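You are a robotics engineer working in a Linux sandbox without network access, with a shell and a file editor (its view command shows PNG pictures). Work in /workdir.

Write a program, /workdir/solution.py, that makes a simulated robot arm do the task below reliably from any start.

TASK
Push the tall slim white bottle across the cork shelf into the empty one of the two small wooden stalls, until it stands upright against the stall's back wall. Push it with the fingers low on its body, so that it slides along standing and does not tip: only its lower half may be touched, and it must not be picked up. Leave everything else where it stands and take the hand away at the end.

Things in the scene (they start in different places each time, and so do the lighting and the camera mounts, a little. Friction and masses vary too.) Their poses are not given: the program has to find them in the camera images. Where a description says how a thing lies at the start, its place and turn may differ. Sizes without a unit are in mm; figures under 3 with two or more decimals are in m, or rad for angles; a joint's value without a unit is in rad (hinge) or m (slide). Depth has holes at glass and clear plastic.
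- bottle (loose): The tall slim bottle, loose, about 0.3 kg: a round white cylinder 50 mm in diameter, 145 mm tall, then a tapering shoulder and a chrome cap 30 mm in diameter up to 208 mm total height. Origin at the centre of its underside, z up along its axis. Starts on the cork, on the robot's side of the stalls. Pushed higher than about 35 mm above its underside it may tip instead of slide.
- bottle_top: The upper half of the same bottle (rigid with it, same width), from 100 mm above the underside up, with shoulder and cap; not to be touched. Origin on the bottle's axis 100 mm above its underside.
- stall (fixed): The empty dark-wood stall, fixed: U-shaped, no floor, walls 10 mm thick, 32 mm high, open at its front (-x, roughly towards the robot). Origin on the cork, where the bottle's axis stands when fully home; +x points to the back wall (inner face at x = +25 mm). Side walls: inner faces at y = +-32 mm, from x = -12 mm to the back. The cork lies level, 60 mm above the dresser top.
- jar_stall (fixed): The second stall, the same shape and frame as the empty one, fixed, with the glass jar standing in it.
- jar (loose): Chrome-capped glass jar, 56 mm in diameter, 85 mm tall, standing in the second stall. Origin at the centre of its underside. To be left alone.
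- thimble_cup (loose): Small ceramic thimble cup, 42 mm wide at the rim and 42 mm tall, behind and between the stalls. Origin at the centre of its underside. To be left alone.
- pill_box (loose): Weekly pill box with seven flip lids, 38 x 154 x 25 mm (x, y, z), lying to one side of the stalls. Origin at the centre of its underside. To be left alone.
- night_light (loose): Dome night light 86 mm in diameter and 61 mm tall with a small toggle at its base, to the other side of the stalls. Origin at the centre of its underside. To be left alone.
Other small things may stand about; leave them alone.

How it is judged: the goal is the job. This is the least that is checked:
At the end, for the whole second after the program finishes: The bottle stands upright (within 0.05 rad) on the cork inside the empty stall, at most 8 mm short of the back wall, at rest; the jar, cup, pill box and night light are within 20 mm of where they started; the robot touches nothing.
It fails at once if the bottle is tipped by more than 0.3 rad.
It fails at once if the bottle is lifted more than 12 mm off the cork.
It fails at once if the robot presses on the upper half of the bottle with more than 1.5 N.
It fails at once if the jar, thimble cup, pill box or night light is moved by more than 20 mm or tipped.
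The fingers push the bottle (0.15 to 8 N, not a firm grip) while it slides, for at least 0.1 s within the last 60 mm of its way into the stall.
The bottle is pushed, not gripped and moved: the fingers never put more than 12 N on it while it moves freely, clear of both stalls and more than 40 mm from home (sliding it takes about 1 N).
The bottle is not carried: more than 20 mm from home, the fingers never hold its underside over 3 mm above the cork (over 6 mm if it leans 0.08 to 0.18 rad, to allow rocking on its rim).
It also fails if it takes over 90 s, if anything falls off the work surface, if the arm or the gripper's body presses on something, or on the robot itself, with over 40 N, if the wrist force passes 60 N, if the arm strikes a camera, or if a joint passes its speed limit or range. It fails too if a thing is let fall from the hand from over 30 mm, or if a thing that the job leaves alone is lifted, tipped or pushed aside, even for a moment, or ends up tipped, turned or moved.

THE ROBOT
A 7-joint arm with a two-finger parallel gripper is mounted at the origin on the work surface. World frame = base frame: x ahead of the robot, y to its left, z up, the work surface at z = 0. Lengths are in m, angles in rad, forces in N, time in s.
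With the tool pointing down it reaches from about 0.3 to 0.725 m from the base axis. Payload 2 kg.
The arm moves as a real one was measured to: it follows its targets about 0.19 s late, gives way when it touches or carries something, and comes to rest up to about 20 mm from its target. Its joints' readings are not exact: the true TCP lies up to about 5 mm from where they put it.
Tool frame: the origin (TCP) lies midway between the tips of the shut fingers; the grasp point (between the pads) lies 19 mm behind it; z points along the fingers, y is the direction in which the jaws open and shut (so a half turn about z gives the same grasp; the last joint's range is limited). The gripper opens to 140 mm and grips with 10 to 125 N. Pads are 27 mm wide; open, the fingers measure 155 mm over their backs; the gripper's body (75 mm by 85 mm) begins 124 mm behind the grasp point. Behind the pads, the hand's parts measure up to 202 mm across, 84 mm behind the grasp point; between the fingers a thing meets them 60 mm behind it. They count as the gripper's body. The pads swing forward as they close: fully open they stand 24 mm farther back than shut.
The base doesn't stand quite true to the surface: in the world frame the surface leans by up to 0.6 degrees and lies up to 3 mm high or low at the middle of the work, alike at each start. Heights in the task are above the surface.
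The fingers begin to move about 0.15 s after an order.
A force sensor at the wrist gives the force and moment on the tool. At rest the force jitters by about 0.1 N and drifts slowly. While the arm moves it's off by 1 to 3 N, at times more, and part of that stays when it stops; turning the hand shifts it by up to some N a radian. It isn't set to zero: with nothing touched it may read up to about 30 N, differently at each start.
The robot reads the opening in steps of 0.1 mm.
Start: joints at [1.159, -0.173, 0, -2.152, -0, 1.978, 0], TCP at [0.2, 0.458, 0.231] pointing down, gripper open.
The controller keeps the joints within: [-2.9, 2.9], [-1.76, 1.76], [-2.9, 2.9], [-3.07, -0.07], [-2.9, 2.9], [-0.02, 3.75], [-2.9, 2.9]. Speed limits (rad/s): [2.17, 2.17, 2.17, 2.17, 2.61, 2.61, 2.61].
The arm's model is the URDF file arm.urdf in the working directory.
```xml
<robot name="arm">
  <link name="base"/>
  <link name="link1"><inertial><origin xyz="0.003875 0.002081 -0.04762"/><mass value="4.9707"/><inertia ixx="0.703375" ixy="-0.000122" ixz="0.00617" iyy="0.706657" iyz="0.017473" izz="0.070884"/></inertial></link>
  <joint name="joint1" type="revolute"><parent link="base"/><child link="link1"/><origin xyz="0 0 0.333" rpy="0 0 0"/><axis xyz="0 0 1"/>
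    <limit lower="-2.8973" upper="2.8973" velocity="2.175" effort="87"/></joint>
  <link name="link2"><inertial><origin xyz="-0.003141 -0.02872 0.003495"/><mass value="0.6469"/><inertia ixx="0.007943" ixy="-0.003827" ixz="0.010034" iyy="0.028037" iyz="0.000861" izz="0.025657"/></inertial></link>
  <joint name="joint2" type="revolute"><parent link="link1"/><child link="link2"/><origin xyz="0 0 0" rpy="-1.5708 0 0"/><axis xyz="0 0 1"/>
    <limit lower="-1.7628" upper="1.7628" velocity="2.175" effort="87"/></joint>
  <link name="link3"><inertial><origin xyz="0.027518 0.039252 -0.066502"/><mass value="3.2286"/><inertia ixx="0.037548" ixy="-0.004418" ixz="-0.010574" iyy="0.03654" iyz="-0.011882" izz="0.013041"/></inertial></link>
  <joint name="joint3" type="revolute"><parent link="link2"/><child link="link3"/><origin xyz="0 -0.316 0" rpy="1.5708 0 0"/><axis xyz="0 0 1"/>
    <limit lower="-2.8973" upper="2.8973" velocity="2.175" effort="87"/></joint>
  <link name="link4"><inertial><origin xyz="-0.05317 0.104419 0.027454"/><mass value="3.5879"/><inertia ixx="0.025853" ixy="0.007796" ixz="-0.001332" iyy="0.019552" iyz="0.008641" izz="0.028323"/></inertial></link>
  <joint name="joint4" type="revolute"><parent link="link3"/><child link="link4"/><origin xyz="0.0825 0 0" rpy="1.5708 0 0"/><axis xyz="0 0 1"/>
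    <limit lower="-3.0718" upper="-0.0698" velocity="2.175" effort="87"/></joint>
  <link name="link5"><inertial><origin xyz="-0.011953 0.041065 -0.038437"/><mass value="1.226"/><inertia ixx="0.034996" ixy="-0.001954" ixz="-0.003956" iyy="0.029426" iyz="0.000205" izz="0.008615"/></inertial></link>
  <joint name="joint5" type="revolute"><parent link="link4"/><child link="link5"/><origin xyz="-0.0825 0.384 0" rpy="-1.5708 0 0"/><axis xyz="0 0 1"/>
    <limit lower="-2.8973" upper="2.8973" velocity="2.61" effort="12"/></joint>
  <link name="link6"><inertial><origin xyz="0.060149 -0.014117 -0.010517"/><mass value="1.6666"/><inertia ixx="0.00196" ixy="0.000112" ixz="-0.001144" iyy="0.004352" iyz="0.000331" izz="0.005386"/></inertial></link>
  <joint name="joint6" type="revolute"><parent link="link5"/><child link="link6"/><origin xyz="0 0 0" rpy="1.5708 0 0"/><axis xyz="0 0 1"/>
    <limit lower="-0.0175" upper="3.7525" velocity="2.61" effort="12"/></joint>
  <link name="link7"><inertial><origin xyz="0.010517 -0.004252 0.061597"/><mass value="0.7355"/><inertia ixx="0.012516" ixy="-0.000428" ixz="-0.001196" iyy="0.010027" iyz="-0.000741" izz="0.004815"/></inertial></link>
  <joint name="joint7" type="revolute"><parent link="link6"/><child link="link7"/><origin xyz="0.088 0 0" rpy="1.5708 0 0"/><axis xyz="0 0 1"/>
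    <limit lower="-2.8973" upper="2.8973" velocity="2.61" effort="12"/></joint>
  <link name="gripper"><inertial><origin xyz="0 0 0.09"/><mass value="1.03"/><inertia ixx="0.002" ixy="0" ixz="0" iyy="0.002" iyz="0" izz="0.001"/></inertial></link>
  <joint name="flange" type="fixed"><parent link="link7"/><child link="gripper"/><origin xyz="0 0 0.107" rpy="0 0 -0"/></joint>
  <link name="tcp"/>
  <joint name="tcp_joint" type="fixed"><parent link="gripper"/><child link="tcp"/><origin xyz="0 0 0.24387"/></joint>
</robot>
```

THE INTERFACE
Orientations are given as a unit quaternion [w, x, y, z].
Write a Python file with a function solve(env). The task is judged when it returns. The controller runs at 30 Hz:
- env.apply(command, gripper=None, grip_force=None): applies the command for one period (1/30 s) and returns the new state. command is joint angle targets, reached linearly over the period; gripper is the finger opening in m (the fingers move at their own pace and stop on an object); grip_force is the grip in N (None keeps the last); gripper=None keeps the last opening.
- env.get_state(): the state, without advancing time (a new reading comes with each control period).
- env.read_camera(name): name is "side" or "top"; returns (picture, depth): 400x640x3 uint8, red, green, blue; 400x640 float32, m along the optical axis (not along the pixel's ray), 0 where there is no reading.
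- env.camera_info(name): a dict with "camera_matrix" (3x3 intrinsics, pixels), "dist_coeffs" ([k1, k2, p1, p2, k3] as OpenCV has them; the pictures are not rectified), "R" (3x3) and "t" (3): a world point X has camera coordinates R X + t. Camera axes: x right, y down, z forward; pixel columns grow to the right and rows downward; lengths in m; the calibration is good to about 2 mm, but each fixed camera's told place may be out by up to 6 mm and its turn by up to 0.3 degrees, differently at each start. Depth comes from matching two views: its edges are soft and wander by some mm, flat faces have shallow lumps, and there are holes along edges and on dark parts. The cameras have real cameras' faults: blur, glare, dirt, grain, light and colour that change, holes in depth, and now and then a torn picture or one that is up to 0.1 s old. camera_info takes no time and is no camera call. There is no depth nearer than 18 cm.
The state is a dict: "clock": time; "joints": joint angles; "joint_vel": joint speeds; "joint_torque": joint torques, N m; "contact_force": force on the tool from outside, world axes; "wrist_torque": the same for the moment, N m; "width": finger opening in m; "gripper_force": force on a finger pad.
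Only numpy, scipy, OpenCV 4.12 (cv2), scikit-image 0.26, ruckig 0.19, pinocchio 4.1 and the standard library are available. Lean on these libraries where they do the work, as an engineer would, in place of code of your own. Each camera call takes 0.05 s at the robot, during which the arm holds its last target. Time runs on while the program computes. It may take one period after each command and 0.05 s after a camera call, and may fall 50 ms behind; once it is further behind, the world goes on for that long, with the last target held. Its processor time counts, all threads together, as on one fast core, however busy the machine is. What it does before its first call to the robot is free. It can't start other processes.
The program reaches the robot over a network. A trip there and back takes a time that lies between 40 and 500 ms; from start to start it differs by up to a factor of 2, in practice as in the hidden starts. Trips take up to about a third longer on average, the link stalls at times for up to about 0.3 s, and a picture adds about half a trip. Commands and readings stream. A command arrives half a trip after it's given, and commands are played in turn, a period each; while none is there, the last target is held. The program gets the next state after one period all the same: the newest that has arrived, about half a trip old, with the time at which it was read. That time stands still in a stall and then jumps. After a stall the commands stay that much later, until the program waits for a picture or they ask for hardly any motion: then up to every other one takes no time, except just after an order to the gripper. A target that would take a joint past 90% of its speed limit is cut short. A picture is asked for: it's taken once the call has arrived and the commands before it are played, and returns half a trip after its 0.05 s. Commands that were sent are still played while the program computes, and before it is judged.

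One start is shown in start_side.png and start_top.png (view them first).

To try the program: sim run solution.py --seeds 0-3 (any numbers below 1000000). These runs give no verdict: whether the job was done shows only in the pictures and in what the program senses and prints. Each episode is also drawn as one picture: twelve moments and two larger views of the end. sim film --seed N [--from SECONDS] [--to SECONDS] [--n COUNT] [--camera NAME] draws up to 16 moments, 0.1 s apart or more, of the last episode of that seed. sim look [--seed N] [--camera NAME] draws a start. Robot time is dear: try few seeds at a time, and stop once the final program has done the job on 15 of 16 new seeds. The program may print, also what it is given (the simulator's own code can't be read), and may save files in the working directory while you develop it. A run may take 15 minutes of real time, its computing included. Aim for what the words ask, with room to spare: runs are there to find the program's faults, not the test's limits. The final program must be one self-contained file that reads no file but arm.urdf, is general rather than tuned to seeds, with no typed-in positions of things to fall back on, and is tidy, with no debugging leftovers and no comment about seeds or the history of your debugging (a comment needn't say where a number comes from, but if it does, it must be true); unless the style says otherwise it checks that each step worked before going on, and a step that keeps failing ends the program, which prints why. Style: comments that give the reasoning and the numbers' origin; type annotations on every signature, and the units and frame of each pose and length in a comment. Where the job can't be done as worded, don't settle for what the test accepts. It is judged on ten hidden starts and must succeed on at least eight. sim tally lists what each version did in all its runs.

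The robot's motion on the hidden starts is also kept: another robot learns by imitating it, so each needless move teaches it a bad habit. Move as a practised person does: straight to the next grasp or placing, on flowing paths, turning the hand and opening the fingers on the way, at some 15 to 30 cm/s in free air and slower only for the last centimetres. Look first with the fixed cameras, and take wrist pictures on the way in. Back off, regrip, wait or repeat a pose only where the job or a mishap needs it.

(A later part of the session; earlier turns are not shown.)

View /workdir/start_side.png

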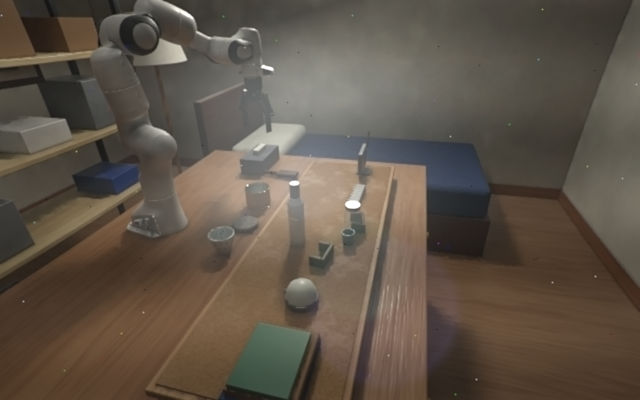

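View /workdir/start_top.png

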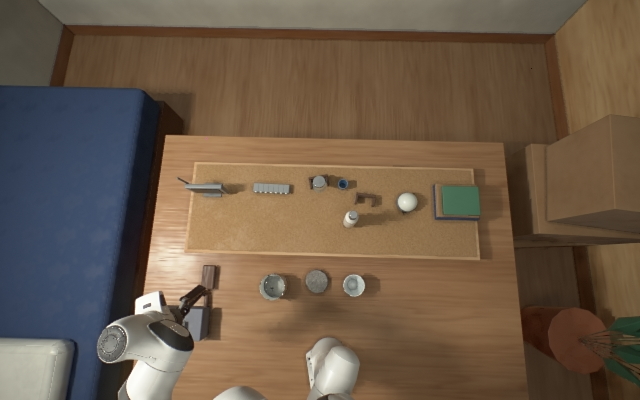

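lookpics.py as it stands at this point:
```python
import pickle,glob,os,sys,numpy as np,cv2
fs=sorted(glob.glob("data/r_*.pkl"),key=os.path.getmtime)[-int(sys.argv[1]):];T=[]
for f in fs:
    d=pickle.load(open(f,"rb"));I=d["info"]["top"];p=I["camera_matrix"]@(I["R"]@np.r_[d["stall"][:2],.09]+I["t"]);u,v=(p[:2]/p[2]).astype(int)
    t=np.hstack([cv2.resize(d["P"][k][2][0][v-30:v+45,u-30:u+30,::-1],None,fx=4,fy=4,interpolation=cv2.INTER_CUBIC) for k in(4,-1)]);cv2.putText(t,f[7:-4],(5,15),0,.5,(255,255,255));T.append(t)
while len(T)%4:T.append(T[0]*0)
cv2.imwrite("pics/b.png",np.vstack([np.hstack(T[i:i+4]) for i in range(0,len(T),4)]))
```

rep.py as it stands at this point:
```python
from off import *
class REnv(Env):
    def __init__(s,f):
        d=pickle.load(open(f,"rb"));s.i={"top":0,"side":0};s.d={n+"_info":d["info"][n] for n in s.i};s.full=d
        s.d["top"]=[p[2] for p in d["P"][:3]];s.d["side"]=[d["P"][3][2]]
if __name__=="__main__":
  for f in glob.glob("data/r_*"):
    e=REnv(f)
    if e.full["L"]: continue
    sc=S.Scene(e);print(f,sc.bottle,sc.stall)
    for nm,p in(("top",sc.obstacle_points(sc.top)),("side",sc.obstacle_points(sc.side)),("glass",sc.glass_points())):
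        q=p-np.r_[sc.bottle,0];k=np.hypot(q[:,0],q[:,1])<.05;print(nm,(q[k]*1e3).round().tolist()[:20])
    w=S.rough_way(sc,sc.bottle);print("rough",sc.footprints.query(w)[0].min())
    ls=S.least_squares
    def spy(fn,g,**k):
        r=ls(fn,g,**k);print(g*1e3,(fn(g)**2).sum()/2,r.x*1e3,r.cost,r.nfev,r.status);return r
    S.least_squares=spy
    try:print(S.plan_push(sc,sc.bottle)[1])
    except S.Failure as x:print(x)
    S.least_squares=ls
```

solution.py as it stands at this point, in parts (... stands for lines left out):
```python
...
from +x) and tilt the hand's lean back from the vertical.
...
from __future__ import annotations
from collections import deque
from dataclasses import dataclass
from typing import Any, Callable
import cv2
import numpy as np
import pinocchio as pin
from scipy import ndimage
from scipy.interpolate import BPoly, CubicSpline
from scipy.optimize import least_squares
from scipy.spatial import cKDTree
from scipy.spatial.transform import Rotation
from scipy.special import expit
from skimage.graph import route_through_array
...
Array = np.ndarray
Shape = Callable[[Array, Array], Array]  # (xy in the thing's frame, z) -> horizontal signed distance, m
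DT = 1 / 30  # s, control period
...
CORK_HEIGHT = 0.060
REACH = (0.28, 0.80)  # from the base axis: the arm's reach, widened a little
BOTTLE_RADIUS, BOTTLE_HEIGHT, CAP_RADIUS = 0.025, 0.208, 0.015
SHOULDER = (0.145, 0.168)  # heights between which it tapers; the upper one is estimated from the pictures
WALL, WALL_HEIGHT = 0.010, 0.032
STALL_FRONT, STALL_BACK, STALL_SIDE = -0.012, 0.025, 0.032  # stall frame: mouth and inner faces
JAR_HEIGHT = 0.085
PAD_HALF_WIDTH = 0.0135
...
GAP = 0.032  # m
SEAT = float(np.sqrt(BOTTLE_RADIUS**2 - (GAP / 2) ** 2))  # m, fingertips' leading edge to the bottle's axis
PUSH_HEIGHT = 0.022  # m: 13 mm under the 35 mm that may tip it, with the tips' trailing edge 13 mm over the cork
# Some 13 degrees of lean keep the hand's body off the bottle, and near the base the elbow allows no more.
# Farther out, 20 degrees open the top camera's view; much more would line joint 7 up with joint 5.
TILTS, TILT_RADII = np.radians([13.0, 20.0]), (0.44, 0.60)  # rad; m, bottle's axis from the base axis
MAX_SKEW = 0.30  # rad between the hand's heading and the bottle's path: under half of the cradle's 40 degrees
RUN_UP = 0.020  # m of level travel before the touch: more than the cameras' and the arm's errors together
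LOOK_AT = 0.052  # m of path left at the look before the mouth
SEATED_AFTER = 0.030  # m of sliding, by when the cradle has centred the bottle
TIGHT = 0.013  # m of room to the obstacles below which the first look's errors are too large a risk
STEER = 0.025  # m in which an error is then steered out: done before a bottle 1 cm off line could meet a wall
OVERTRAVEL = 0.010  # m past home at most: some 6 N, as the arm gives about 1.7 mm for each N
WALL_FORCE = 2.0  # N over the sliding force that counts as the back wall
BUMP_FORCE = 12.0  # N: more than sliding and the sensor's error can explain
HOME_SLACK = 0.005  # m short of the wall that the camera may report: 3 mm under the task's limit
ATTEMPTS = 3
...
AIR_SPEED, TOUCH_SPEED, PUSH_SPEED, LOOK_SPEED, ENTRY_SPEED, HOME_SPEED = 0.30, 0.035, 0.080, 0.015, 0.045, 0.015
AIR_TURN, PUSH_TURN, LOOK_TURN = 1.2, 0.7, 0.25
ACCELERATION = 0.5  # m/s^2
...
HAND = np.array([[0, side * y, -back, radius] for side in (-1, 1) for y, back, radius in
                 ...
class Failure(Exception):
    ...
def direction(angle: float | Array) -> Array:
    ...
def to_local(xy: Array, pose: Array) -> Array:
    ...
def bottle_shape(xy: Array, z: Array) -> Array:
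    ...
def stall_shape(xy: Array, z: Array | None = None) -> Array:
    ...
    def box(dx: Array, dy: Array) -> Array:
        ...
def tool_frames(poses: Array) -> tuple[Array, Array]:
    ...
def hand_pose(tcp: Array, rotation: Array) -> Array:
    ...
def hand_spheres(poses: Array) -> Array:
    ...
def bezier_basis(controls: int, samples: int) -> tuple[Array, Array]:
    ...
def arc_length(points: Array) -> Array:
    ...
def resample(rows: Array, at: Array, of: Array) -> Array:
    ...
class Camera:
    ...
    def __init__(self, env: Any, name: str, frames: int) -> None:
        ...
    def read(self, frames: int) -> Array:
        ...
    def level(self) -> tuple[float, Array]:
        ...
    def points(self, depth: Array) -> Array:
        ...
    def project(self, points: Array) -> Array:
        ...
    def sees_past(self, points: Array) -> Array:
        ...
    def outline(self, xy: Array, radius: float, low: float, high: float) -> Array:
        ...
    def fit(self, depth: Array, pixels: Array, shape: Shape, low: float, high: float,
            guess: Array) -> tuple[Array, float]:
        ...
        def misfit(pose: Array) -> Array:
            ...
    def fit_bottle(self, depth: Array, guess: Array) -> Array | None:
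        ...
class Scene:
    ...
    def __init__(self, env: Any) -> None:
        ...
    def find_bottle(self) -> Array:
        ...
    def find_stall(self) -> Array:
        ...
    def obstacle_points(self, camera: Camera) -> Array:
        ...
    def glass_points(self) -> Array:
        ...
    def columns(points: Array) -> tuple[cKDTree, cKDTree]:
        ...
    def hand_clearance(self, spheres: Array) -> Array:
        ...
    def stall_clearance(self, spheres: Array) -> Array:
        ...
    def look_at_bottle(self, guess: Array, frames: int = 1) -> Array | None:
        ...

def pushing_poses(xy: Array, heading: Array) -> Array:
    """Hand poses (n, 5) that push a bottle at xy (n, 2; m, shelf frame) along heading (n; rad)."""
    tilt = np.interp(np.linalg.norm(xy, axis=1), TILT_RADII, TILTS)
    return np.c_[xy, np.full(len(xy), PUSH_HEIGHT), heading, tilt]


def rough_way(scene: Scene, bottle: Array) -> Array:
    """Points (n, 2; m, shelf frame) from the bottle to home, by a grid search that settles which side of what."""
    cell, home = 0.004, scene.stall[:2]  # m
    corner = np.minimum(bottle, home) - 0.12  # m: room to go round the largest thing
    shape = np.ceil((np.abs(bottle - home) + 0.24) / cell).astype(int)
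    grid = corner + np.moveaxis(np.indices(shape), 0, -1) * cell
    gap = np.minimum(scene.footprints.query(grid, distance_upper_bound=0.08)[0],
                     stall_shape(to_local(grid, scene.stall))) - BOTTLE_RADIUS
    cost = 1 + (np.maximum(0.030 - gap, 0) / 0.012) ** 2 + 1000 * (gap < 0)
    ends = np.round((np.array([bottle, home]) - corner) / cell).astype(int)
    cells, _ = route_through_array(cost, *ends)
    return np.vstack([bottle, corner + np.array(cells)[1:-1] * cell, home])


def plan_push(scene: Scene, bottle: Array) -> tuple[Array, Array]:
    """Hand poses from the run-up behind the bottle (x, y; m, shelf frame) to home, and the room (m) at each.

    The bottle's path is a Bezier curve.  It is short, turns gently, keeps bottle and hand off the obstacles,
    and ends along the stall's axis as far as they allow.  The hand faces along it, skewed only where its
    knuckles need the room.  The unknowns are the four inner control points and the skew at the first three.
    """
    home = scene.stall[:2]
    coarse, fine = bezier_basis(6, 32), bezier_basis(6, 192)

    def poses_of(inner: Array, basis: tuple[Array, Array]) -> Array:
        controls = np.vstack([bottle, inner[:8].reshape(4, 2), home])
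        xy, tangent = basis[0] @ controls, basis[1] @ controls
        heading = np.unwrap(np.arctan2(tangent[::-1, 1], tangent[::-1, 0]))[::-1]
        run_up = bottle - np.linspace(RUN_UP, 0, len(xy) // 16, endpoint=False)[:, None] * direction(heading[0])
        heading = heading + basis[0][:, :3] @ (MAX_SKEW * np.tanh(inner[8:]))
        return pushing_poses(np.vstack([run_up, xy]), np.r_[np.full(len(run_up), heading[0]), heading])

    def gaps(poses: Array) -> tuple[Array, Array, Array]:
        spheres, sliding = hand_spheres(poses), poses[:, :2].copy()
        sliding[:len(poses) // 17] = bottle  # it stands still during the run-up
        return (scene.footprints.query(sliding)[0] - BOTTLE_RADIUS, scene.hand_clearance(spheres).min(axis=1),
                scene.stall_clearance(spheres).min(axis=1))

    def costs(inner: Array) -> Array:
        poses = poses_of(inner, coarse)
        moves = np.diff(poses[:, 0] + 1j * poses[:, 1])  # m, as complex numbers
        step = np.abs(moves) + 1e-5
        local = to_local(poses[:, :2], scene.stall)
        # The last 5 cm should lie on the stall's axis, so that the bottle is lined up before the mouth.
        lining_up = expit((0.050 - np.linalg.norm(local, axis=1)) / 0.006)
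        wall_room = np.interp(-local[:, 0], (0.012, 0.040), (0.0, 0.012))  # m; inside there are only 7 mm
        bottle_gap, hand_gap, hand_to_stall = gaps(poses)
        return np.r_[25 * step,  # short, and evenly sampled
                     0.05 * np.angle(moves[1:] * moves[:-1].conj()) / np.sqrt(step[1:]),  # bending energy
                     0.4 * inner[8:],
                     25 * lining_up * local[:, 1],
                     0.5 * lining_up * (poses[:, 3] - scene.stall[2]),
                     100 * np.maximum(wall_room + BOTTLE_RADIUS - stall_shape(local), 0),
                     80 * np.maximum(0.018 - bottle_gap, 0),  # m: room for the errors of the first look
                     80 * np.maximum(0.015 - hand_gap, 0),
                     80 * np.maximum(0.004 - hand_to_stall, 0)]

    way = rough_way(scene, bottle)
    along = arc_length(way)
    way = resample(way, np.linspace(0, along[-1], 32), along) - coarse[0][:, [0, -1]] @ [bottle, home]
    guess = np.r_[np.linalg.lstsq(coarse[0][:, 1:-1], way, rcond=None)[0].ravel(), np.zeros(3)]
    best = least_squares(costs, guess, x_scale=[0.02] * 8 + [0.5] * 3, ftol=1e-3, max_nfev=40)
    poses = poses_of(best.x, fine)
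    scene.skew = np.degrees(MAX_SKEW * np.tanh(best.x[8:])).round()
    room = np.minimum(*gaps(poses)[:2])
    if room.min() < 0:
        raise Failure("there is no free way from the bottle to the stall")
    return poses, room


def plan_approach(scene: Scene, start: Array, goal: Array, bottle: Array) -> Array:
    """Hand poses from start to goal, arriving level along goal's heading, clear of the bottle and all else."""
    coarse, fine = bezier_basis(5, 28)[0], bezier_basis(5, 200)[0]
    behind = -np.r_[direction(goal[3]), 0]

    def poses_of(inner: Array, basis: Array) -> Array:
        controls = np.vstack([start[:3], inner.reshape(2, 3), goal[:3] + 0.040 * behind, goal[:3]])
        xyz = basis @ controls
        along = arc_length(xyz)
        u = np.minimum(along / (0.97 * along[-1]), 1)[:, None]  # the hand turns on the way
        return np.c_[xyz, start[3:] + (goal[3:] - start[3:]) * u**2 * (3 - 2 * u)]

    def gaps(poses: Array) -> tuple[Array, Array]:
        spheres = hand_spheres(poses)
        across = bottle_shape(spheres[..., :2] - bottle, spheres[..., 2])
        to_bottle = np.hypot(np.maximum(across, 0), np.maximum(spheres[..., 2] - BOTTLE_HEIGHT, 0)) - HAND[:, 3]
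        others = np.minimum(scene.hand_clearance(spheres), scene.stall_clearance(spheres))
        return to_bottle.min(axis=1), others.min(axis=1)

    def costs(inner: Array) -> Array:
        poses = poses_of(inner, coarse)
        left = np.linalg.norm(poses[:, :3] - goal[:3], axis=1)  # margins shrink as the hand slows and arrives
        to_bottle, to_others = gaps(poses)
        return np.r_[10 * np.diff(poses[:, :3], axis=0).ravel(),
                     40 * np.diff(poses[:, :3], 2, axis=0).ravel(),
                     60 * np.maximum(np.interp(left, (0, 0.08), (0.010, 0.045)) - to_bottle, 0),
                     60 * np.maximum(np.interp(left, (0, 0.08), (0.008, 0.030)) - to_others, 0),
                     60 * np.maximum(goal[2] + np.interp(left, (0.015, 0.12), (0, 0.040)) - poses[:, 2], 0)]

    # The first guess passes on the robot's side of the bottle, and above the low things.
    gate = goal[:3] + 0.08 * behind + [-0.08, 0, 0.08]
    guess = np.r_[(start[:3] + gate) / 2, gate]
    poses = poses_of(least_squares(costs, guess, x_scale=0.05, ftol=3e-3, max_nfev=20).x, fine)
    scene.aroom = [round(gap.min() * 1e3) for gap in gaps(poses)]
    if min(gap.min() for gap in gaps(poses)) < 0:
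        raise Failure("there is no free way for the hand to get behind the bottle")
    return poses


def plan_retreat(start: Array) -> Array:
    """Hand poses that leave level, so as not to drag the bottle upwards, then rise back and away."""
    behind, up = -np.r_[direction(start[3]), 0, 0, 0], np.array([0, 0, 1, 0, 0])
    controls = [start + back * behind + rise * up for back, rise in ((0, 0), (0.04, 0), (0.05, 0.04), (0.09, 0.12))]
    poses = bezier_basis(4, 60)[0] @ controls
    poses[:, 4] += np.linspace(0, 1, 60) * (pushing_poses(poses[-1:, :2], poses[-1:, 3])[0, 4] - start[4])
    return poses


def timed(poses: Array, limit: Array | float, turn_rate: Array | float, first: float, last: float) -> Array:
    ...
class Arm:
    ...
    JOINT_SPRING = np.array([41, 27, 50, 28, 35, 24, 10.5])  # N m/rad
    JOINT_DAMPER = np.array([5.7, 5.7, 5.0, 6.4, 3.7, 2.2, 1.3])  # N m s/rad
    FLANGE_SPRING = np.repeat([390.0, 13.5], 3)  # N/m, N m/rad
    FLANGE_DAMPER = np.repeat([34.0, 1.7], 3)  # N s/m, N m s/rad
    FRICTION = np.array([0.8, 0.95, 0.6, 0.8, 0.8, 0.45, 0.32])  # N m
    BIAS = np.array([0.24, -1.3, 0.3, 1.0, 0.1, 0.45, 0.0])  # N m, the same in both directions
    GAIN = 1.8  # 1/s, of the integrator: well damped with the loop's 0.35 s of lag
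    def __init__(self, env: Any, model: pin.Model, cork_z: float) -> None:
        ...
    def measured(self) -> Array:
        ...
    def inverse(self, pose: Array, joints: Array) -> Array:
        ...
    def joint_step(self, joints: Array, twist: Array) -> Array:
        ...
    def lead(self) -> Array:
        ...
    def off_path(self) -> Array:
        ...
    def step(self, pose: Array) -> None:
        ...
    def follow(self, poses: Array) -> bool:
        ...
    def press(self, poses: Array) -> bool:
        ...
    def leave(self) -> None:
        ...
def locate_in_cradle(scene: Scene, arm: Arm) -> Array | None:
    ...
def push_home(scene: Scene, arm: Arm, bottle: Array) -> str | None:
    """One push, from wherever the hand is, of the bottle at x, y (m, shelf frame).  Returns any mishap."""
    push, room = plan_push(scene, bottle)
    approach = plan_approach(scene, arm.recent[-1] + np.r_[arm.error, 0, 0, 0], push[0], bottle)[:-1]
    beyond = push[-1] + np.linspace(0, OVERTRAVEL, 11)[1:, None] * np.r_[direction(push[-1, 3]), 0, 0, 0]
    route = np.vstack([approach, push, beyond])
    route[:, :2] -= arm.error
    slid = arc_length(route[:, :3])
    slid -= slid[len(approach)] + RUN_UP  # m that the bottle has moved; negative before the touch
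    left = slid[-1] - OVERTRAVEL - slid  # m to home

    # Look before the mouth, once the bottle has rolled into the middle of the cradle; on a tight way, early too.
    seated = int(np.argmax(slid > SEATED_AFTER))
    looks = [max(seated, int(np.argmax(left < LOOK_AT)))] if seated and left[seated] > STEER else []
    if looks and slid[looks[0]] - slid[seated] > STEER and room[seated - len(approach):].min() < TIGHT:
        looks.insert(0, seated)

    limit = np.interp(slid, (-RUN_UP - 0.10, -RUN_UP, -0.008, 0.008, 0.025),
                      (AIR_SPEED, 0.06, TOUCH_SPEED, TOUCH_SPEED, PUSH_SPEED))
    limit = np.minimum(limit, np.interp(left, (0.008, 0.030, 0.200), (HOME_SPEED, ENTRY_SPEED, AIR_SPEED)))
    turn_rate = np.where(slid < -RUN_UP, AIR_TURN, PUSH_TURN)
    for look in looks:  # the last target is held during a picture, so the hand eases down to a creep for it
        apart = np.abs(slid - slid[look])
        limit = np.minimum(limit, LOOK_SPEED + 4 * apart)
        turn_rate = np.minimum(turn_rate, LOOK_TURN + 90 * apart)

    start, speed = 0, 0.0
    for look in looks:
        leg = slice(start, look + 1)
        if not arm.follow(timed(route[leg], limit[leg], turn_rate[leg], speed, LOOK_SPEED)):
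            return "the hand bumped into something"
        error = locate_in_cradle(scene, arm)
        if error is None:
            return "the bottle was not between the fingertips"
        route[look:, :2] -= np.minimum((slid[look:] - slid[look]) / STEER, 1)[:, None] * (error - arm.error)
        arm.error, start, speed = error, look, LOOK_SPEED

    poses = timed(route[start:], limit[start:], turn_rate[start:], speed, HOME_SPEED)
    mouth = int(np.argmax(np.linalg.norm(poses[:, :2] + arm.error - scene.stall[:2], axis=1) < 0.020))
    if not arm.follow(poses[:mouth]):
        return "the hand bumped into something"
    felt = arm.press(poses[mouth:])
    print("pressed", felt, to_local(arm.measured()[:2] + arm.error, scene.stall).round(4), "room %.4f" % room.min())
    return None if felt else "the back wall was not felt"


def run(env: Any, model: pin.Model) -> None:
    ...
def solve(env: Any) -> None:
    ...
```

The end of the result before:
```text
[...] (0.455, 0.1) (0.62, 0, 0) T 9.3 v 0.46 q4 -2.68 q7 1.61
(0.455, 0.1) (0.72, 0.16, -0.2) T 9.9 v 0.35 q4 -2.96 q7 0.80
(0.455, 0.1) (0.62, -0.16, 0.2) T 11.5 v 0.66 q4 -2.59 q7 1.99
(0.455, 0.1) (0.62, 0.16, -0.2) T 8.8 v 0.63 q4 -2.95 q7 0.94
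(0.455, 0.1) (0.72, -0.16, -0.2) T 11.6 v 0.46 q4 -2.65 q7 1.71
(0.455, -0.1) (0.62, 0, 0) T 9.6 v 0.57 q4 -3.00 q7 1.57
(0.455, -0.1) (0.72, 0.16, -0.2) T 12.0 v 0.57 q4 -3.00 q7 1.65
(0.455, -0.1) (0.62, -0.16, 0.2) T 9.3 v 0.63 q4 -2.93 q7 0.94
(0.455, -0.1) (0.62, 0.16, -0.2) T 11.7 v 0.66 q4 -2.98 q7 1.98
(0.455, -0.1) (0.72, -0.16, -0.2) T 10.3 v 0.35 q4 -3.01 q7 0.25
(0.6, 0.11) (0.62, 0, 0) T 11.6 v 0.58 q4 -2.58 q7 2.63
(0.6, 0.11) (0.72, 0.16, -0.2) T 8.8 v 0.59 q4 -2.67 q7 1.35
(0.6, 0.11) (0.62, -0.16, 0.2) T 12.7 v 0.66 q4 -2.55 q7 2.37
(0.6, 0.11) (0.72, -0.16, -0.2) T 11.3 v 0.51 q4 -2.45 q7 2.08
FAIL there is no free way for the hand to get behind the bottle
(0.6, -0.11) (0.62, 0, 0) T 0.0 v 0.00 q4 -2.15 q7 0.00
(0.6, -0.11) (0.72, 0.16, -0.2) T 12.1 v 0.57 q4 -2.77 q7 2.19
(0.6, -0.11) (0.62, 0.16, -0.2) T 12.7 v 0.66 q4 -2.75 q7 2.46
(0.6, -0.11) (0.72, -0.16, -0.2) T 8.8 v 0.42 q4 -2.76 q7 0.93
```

```bash
cd /workdir; python3 - <<'E'
s=open("solution.py").read()
def R(a,b):
    global s
    assert a in s,a
    s=s.replace(a,b)
R('''def rough_way(scene: Scene, bottle: Array) -> Array:
    """Points (n, 2; m, shelf frame) from the bottle to home, by a grid search that settles which side of what."""
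    cell, home = 0.004, scene.stall[:2]  # m''','''def rough_way(scene: Scene, bottle: Array, home: Array) -> Array:
    """Points (n, 2) from bottle to home (all m, shelf frame), by a grid search: which side to pass things on."""
    cell = 0.004  # m''')
R("""    home = scene.stall[:2]
    coarse""","""    start, target = to_local(bottle, scene.stall), scene.stall.copy()
    if start[0] > STALL_FRONT - 0.005 and abs(start[1]) < STALL_SIDE / 2:  # already between the walls: straight on
        target[:2] += start[1] * direction(target[2] + np.pi / 2)
    home = target[:2]
    straight = min(0.050, 0.55 * float(np.linalg.norm(start)))  # m at the end that should lie along the axis
    coarse""")
R("""        local = to_local(poses[:, :2], scene.stall)
        # The last 5 cm should lie on the stall's axis, so that the bottle is lined up before the mouth.
        lining_up = expit((0.050 - np""","""        local = to_local(poses[:, :2], target)
        lining_up = expit((straight - np""")
R("""                     0.4 * inner[8:],
""","""                     0.4 * inner[8:],
                     2 * np.maximum(np.abs(poses[:, 3]) - MAX_HEADING + 0.2, 0),
""")
R("rough_way(scene, bottle)\n","rough_way(scene, bottle, home)\n")
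R("    if room.min() < 0:","    if room.min() < 0 or np.abs(poses[:, 3]).max() > MAX_HEADING:")
R("RUN_UP = 0.020","MAX_HEADING = 2.15  # rad either way: beyond it joint 7 nears the end of its range\nRUN_UP = 0.020")
R(s[s.index("    # The first guess passes on"):s.index("def plan_retreat")],'''    # The guesses pass on the robot's side of the bottle and above the low things, each wider than the last.
    for wide in (0.08, 0.16, 0.24):  # m
        gate = goal[:3] + wide * (behind + [-1, 0, 1])
        guess = np.r_[(start[:3] + gate) / 2 - [wide - 0.08, 0, 0], gate]
        poses = poses_of(least_squares(costs, guess, x_scale=0.05, ftol=3e-3, max_nfev=20).x, fine)
        scene.aroom = [round(gap.min() * 1e3) for gap in gaps(poses)]
        if min(gap.min() for gap in gaps(poses)) > 0:
            return poses
    raise Failure("there is no free way for the hand to get behind the bottle")


''')
R("    turn_rate = np.where(slid < -RUN_UP, AIR_TURN, PUSH_TURN)\n","""    # The more the hand leans, the faster joint 7 must run to turn it.
    turn_rate = np.where(slid < -RUN_UP, np.interp(route[:, 4], TILTS, (AIR_TURN, PUSH_TURN)), PUSH_TURN)
""")
open("solution.py","w").write(s)
E
sed -i 's/rough_way(sc,sc.bottle)/rough_way(sc,sc.bottle,sc.stall[:2])/' rep.py; rm data/r_572_-63.pkl data/r_580_22.pkl
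OMP_NUM_THREADS=1 python3 retry.py | grep -v "^(0.45\|^data"; cat solution.py tail.py > dev.py; for s in 0 14 18-21; do sim run dev.py --seeds $s | grep -v " run$"; done; python3 lookpics.py 8
```

View /workdir/pics/b.png

```text
(-6, 0) head [ 0.  0. -0. -0. -0.  0.  0. -0.  0.] len 6 stall gap hand 11 bottle 0 T 4.7 v 0.31 q4 -2.45 q7 0.15
(-7, 6) head [ 0.  0. -0. -0.  0.  0. -0. -0.  0.] len 7 stall gap hand 8 bottle -0 T 4.7 v 0.31 q4 -2.45 q7 0.13
(-10, -6) head [-0.  0.  0. -0. -0. -0.  0.  0. -0.] len 10 stall gap hand 8 bottle 0 T 4.7 v 0.31 q4 -2.45 q7 0.17
(-20, 9) head [-34.9 -32.  -27.1 -20.7 -13.6  -9.1  -7.4  -7.   -7. ] len 22 stall gap hand 3 bottle -1 T 5.1 v 0.56 q4 -2.45 q7 1.08
(-27, 14) head [-56.2 -46.  -31.6 -22.2 -16.9 -14.9 -12.1  -9.7  -7.4] len 31 stall gap hand 4 bottle -2 T 6.1 v 0.83 q4 -2.46 q7 1.51
(-35, -25) head [ 90.5  68.6  30.5   6.4  -5.4  -1.7  -4.5 -10.2  -7. ] len 49 stall gap hand 1 bottle -1 T 8.9 v 0.67 q4 -2.44 q7 2.10
(-38, 40) head [-101.8  -88.8  -36.2    1.     9.2    0.7   -1.3    6.3    9.8] len 80 stall gap hand 2 bottle 0 T 10.3 v 0.81 q4 -2.52 q7 2.16
FAIL there is no free way for the hand to get behind the bottle
(-60, -30) head [103.5  94.6  70.6  40.1  14.6  -1.   -7.7  -3.2   9.8] len 83 stall gap hand 4 bottle 0 T 0.0 v 0.00 q4 -2.43 q7 0.09
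(-20, 70) there is no free way from the bottle to the stall
(0.6, 0.11) (0.62, 0, 0) T 11.7 v 0.60 q4 -2.58 q7 2.46
(0.6, 0.11) (0.72, 0.16, -0.2) T 8.8 v 0.59 q4 -2.67 q7 1.35
(0.6, 0.11) (0.62, -0.16, 0.2) T 13.0 v 0.66 q4 -2.55 q7 2.41
(0.6, 0.11) (0.72, -0.16, -0.2) T 11.4 v 0.51 q4 -2.45 q7 2.08
(0.6, -0.11) (0.62, 0, 0) T 11.5 v 0.64 q4 -2.74 q7 2.50
(0.6, -0.11) (0.72, 0.16, -0.2) T 12.1 v 0.57 q4 -2.77 q7 2.19
(0.6, -0.11) (0.62, 0.16, -0.2) T 12.7 v 0.66 q4 -2.76 q7 2.39
(0.6, -0.11) (0.72, -0.16, -0.2) T 8.8 v 0.42 q4 -2.76 q7 0.93
seed 0: ran (18.77 s, 0.38 s of it while the program computed)
  peaks (forces smoothed over 0.04 s; joint_speed as a share of its limit): {'wrist_N': 2.77, 'joint_speed': 0.62}
  printed:
    look top None 0.014611385028698567
    look top None 0.014611385028698567
    look side None 0.026940778936090464
    Not home (the bottle was not between the fingertips): the bottle stands 81.9 mm short of the back wall and -158.7 mm off the stall's axis.
    look top None 0.034373017716026424
    look top None 0.034373017716026424
    look side None 0.026940778936090464
    Not home (the bottle was not between the fingertips): the bottle stands 97.1 mm short of the back wall and -128.9 mm off the stall's axis.
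    look top None 0.029119833661980215
    look top None 0.029119833661980215
    look side None 0.026940778936090464
    Not home (the bottle was not between the fingertips): the bottle stands 112.4 mm short of the back wall and -98.9 mm off the stall's axis.
    Stopped: the bottle is not home after 3 pushes.
    572_-63 stall [ 0.674  0.112 -0.177] cork 0.0605 t0 0.93 z 21.1..23.4 off 3.7 q4 -2.77
seed 0 drawn, picture: /workdir/pics/film_40_0.png
seed 14: ran (12.71 s, 0.27 s of it while the program computed)
  peaks (forces smoothed over 0.04 s; joint_speed as a share of its limit): {'wrist_N': 3.23, 'joint_speed': 0.68}
  printed:
    look top [-0.0096 -0.0006] 0.03673082479139603
    pressed True [-0.0007  0.0007] room 0.0133
    Done: by the top camera the bottle stands 0.9 mm short of the back wall and 3.4 mm off the stall's axis.
    580_22 stall [ 0.647 -0.061  0.113] cork 0.0572 t0 0.86 z 20.6..23.4 off 3.1 q4 -2.56
seed 14 drawn, picture: /workdir/pics/film_41_14.png
seed 18: ran (13.28 s, 0.49 s of it while the program computed)
  peaks (forces smoothed over 0.04 s; joint_speed as a share of its limit): {'wrist_N': 4.73, 'joint_speed': 0.59}
  printed:
    look top [-0.008  -0.0006] 0.050441857293711326
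    pressed True [0.0005 0.0001] room 0.0319
    Done: by the top camera the bottle stands -0.4 mm short of the back wall and 3.0 mm off the stall's axis.
    593_42 stall [ 0.659 -0.112 -0.177] cork 0.0596 t0 1.02 z 20.8..24.7 off 3.4 q4 -2.49
seed 19: ran (13.28 s, 0.48 s of it while the program computed)
  peaks (forces smoothed over 0.04 s; joint_speed as a share of its limit): {'wrist_N': 4.65, 'joint_speed': 0.54}
  printed:
    look top [-0.0056  0.0035] 0.025996603898198183
    pressed True [-0.0016  0.0006] room 0.0320
    Done: by the top camera the bottle stands 0.4 mm short of the back wall and 2.3 mm off the stall's axis.
    561_24 stall [ 0.677 -0.137 -0.178] cork 0.0573 t0 1.20 z 21.1..25.3 off 3.8 q4 -2.58
seed 20: ran (11.75 s, 0.46 s of it while the program computed)
  peaks (forces smoothed over 0.04 s; joint_speed as a share of its limit): {'wrist_N': 5.01, 'joint_speed': 0.61}
  printed:
    look top [-0.006  -0.0051] 0.026462502054894498
    pressed True [-0.001  -0.0023] room 0.0320
    Done: by the top camera the bottle stands 0.7 mm short of the back wall and -3.0 mm off the stall's axis.
    529_-46 stall [ 0.653 -0.121 -0.036] cork 0.0597 t0 1.04 z 21.9..23.7 off 2.4 q4 -2.72
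seed 21: ran (14.47 s, 0.28 s of it while the program computed)
  peaks (forces smoothed over 0.04 s; joint_speed as a share of its limit): {'wrist_N': 5.8, 'joint_speed': 0.64}
  printed:
    look top [-0.0009  0.004 ] 0.05754496211819638
    pressed True [ 0.0032 -0.0009] room 0.0149
    Done: by the top camera the bottle stands -1.3 mm short of the back wall and -3.1 mm off the stall's axis.
    560_-53 stall [ 0.654  0.133 -0.179] cork 0.0589 t0 1.02 z 20.5..23.5 off 3.4 q4 -2.85
seed 18 drawn, picture: /workdir/pics/film_45_18.png
seed 19 drawn, picture: /workdir/pics/film_45_19.png
seed 20 drawn, picture: /workdir/pics/film_45_20.png
seed 21 drawn, picture: /workdir/pics/film_45_21.png
```

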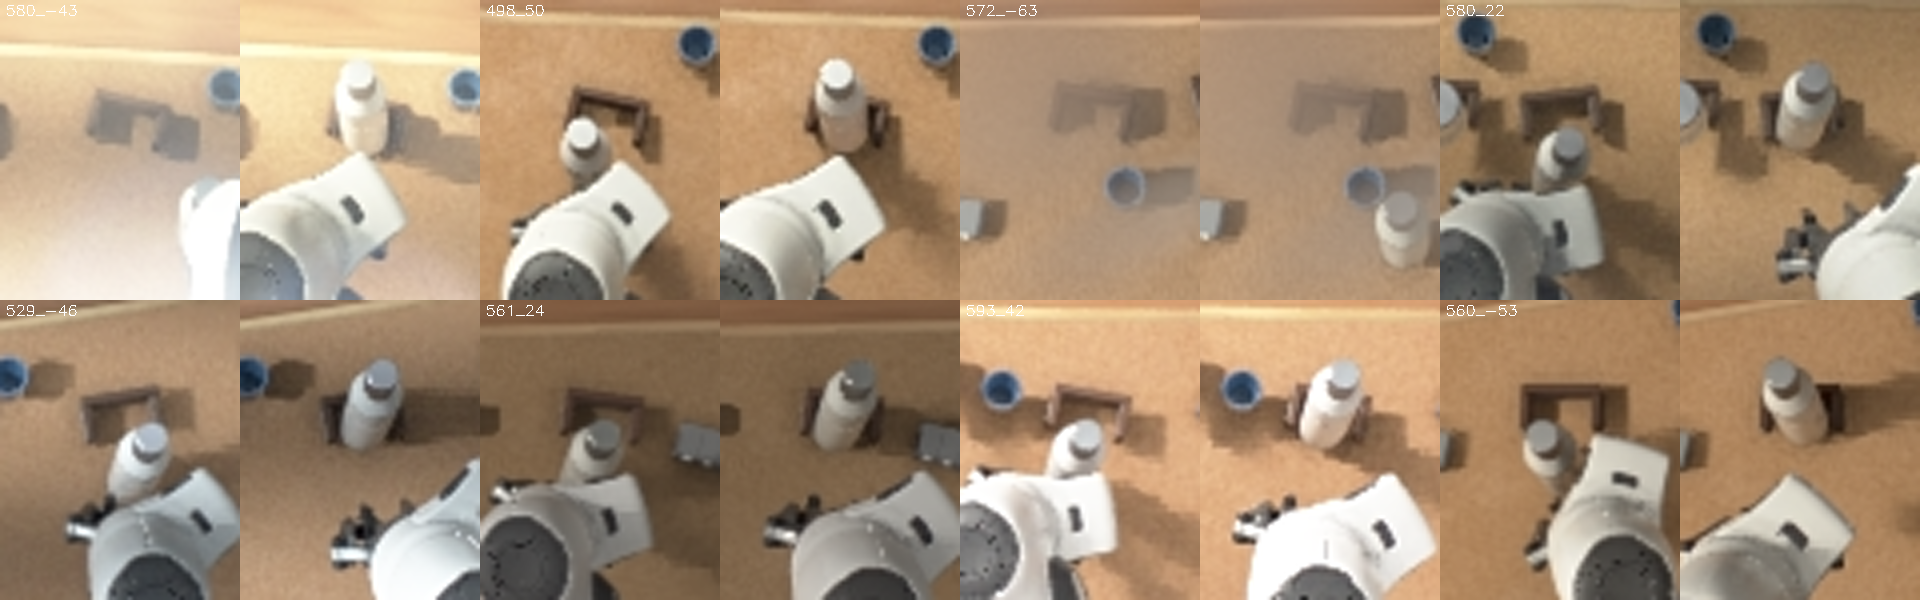

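```bash
cd /workdir; cat > v7.py <<'E'
import pickle,numpy as np,cv2
T=[]
for f,ks in(("572_-63",(4,6,10,12)),("580_-43",(4,5,4,5))):
  d=pickle.load(open(f"data/r_{f}.pkl","rb"));row=[]
  for k in ks:
    n,i,(im,dep)=d["P"][k];I=d["info"][n];m=d["L"][i-1]["meas"];print(f,k,n,m.round(3))
    p=I["camera_matrix"]@(I["R"]@np.r_[m[:2],.2]+I["t"]);u,v=(p[:2]/p[2]).astype(int)
    row.append(cv2.resize(im[v-60:v+60,u-60:u+60,::-1],None,fx=3.5,fy=3.5,interpolation=cv2.INTER_CUBIC))
  T.append(np.hstack(row))
cv2.imwrite("pics/b.png",np.vstack(T))
E
python3 v7.py; sed -n '/the job$/,$p' solution.py
```

View /workdir/pics/b.png

```text
572_-63 4 top [ 0.568 -0.038  0.021  1.9    0.311]
572_-63 6 side [ 0.568 -0.038  0.021  1.9    0.311]
572_-63 10 top [ 0.562 -0.009  0.022  1.949  0.305]
572_-63 12 side [ 0.562 -0.009  0.022  1.949  0.305]
580_-43 4 top [ 0.592 -0.02   0.022  1.257  0.339]
580_-43 5 top [0.644 0.076 0.022 0.276 0.351]
580_-43 4 top [ 0.592 -0.02   0.022  1.257  0.339]
580_-43 5 top [0.644 0.076 0.022 0.276 0.351]
# ------------------------------------------------------------------------------------------- the job

def locate_in_cradle(scene: Scene, arm: Arm) -> Array | None:
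    """Where the cameras see the bottle less where the joint readings put it (x, y; m), or None if it has strayed."""
    for camera in (scene.top, scene.top, scene.side):  # the later ones in case of a torn or hidden view
        depth = camera.read(1)
        arm.state = arm.env.get_state()
        cradle = arm.measured()[:2]
        seen = camera.fit_bottle(depth, cradle)
        print("look", camera.name, None if seen is None else to_local(seen, arm.measured()[[0, 1, 3]]).round(4), camera.misfit)
        if seen is not None and np.linalg.norm(seen - cradle) < 0.020:  # m: cameras and arm at their worst
            return seen - cradle
    return None


def push_home(scene: Scene, arm: Arm, bottle: Array) -> str | None:
    """One push, from wherever the hand is, of the bottle at x, y (m, shelf frame).  Returns any mishap."""
    push, room = plan_push(scene, bottle)
    approach = plan_approach(scene, arm.recent[-1] + np.r_[arm.error, 0, 0, 0], push[0], bottle)[:-1]
    beyond = push[-1] + np.linspace(0, OVERTRAVEL, 11)[1:, None] * np.r_[direction(push[-1, 3]), 0, 0, 0]
    route = np.vstack([approach, push, beyond])
    route[:, :2] -= arm.error
    slid = arc_length(route[:, :3])
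    slid -= slid[len(approach)] + RUN_UP  # m that the bottle has moved; negative before the touch
    left = slid[-1] - OVERTRAVEL - slid  # m to home

    # Look before the mouth, once the bottle has rolled into the middle of the cradle; on a tight way, early too.
    seated = int(np.argmax(slid > SEATED_AFTER))
    looks = [max(seated, int(np.argmax(left < LOOK_AT)))] if seated and left[seated] > STEER else []
    if looks and slid[looks[0]] - slid[seated] > STEER and room[seated - len(approach):].min() < TIGHT:
        looks.insert(0, seated)

    limit = np.interp(slid, (-RUN_UP - 0.10, -RUN_UP, -0.008, 0.008, 0.025),
                      (AIR_SPEED, 0.06, TOUCH_SPEED, TOUCH_SPEED, PUSH_SPEED))
    limit = np.minimum(limit, np.interp(left, (0.008, 0.030, 0.200), (HOME_SPEED, ENTRY_SPEED, AIR_SPEED)))
    # The more the hand leans, the faster joint 7 must run to turn it.
    turn_rate = np.where(slid < -RUN_UP, np.interp(route[:, 4], TILTS, (AIR_TURN, PUSH_TURN)), PUSH_TURN)
    for look in looks:  # the last target is held during a picture, so the hand eases down to a creep for it
        apart = np.abs(slid - slid[look])
        limit = np.minimum(limit, LOOK_SPEED + 4 * apart)
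        turn_rate = np.minimum(turn_rate, LOOK_TURN + 90 * apart)

    start, speed = 0, 0.0
    for look in looks:
        leg = slice(start, look + 1)
        if not arm.follow(timed(route[leg], limit[leg], turn_rate[leg], speed, LOOK_SPEED)):
            return "the hand bumped into something"
        error = locate_in_cradle(scene, arm)
        if error is None:
            return "the bottle was not between the fingertips"
        route[look:, :2] -= np.minimum((slid[look:] - slid[look]) / STEER, 1)[:, None] * (error - arm.error)
        arm.error, start, speed = error, look, LOOK_SPEED

    poses = timed(route[start:], limit[start:], turn_rate[start:], speed, HOME_SPEED)
    mouth = int(np.argmax(np.linalg.norm(poses[:, :2] + arm.error - scene.stall[:2], axis=1) < 0.020))
    if not arm.follow(poses[:mouth]):
        return "the hand bumped into something"
    felt = arm.press(poses[mouth:])
    print("pressed", felt, to_local(arm.measured()[:2] + arm.error, scene.stall).round(4), "room %.4f" % room.min())
    return None if felt else "the back wall was not felt"


def run(env: Any, model: pin.Model) -> None:
    """Push, take the hand away and check; push again from where the bottle stands if it is not home."""
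    scene = Scene(env)
    arm = Arm(env, model, scene.cork_z)
    bottle = scene.bottle
    for _ in range(ATTEMPTS):
        mishap = push_home(scene, arm, bottle)
        last_known = arm.measured()[:2] + arm.error
        arm.leave()
        bottle = scene.look_at_bottle(last_known, 3)
        if bottle is None:
            raise Failure(f"no upright bottle is in sight after the push ({mishap or 'no mishap was felt'})")
        x, y = to_local(bottle, scene.stall)
        place = f"{-1000 * x:.1f} mm short of the back wall and {1000 * y:.1f} mm off the stall's axis"
        if x > -HOME_SLACK and abs(y) < STALL_SIDE / 2:
            print(f"Done: by the top camera the bottle stands {place}.")
            return
        print(f"Not home ({mishap or 'no mishap was felt'}): the bottle stands {place}.")
    raise Failure(f"the bottle is not home after {ATTEMPTS} pushes")


def solve(env: Any) -> None:
    """Entry point."""
    try:
        run(env, pin.buildModelFromUrdf("arm.urdf"))
    except Failure as failure:
        print(f"Stopped: {failure}.")
```

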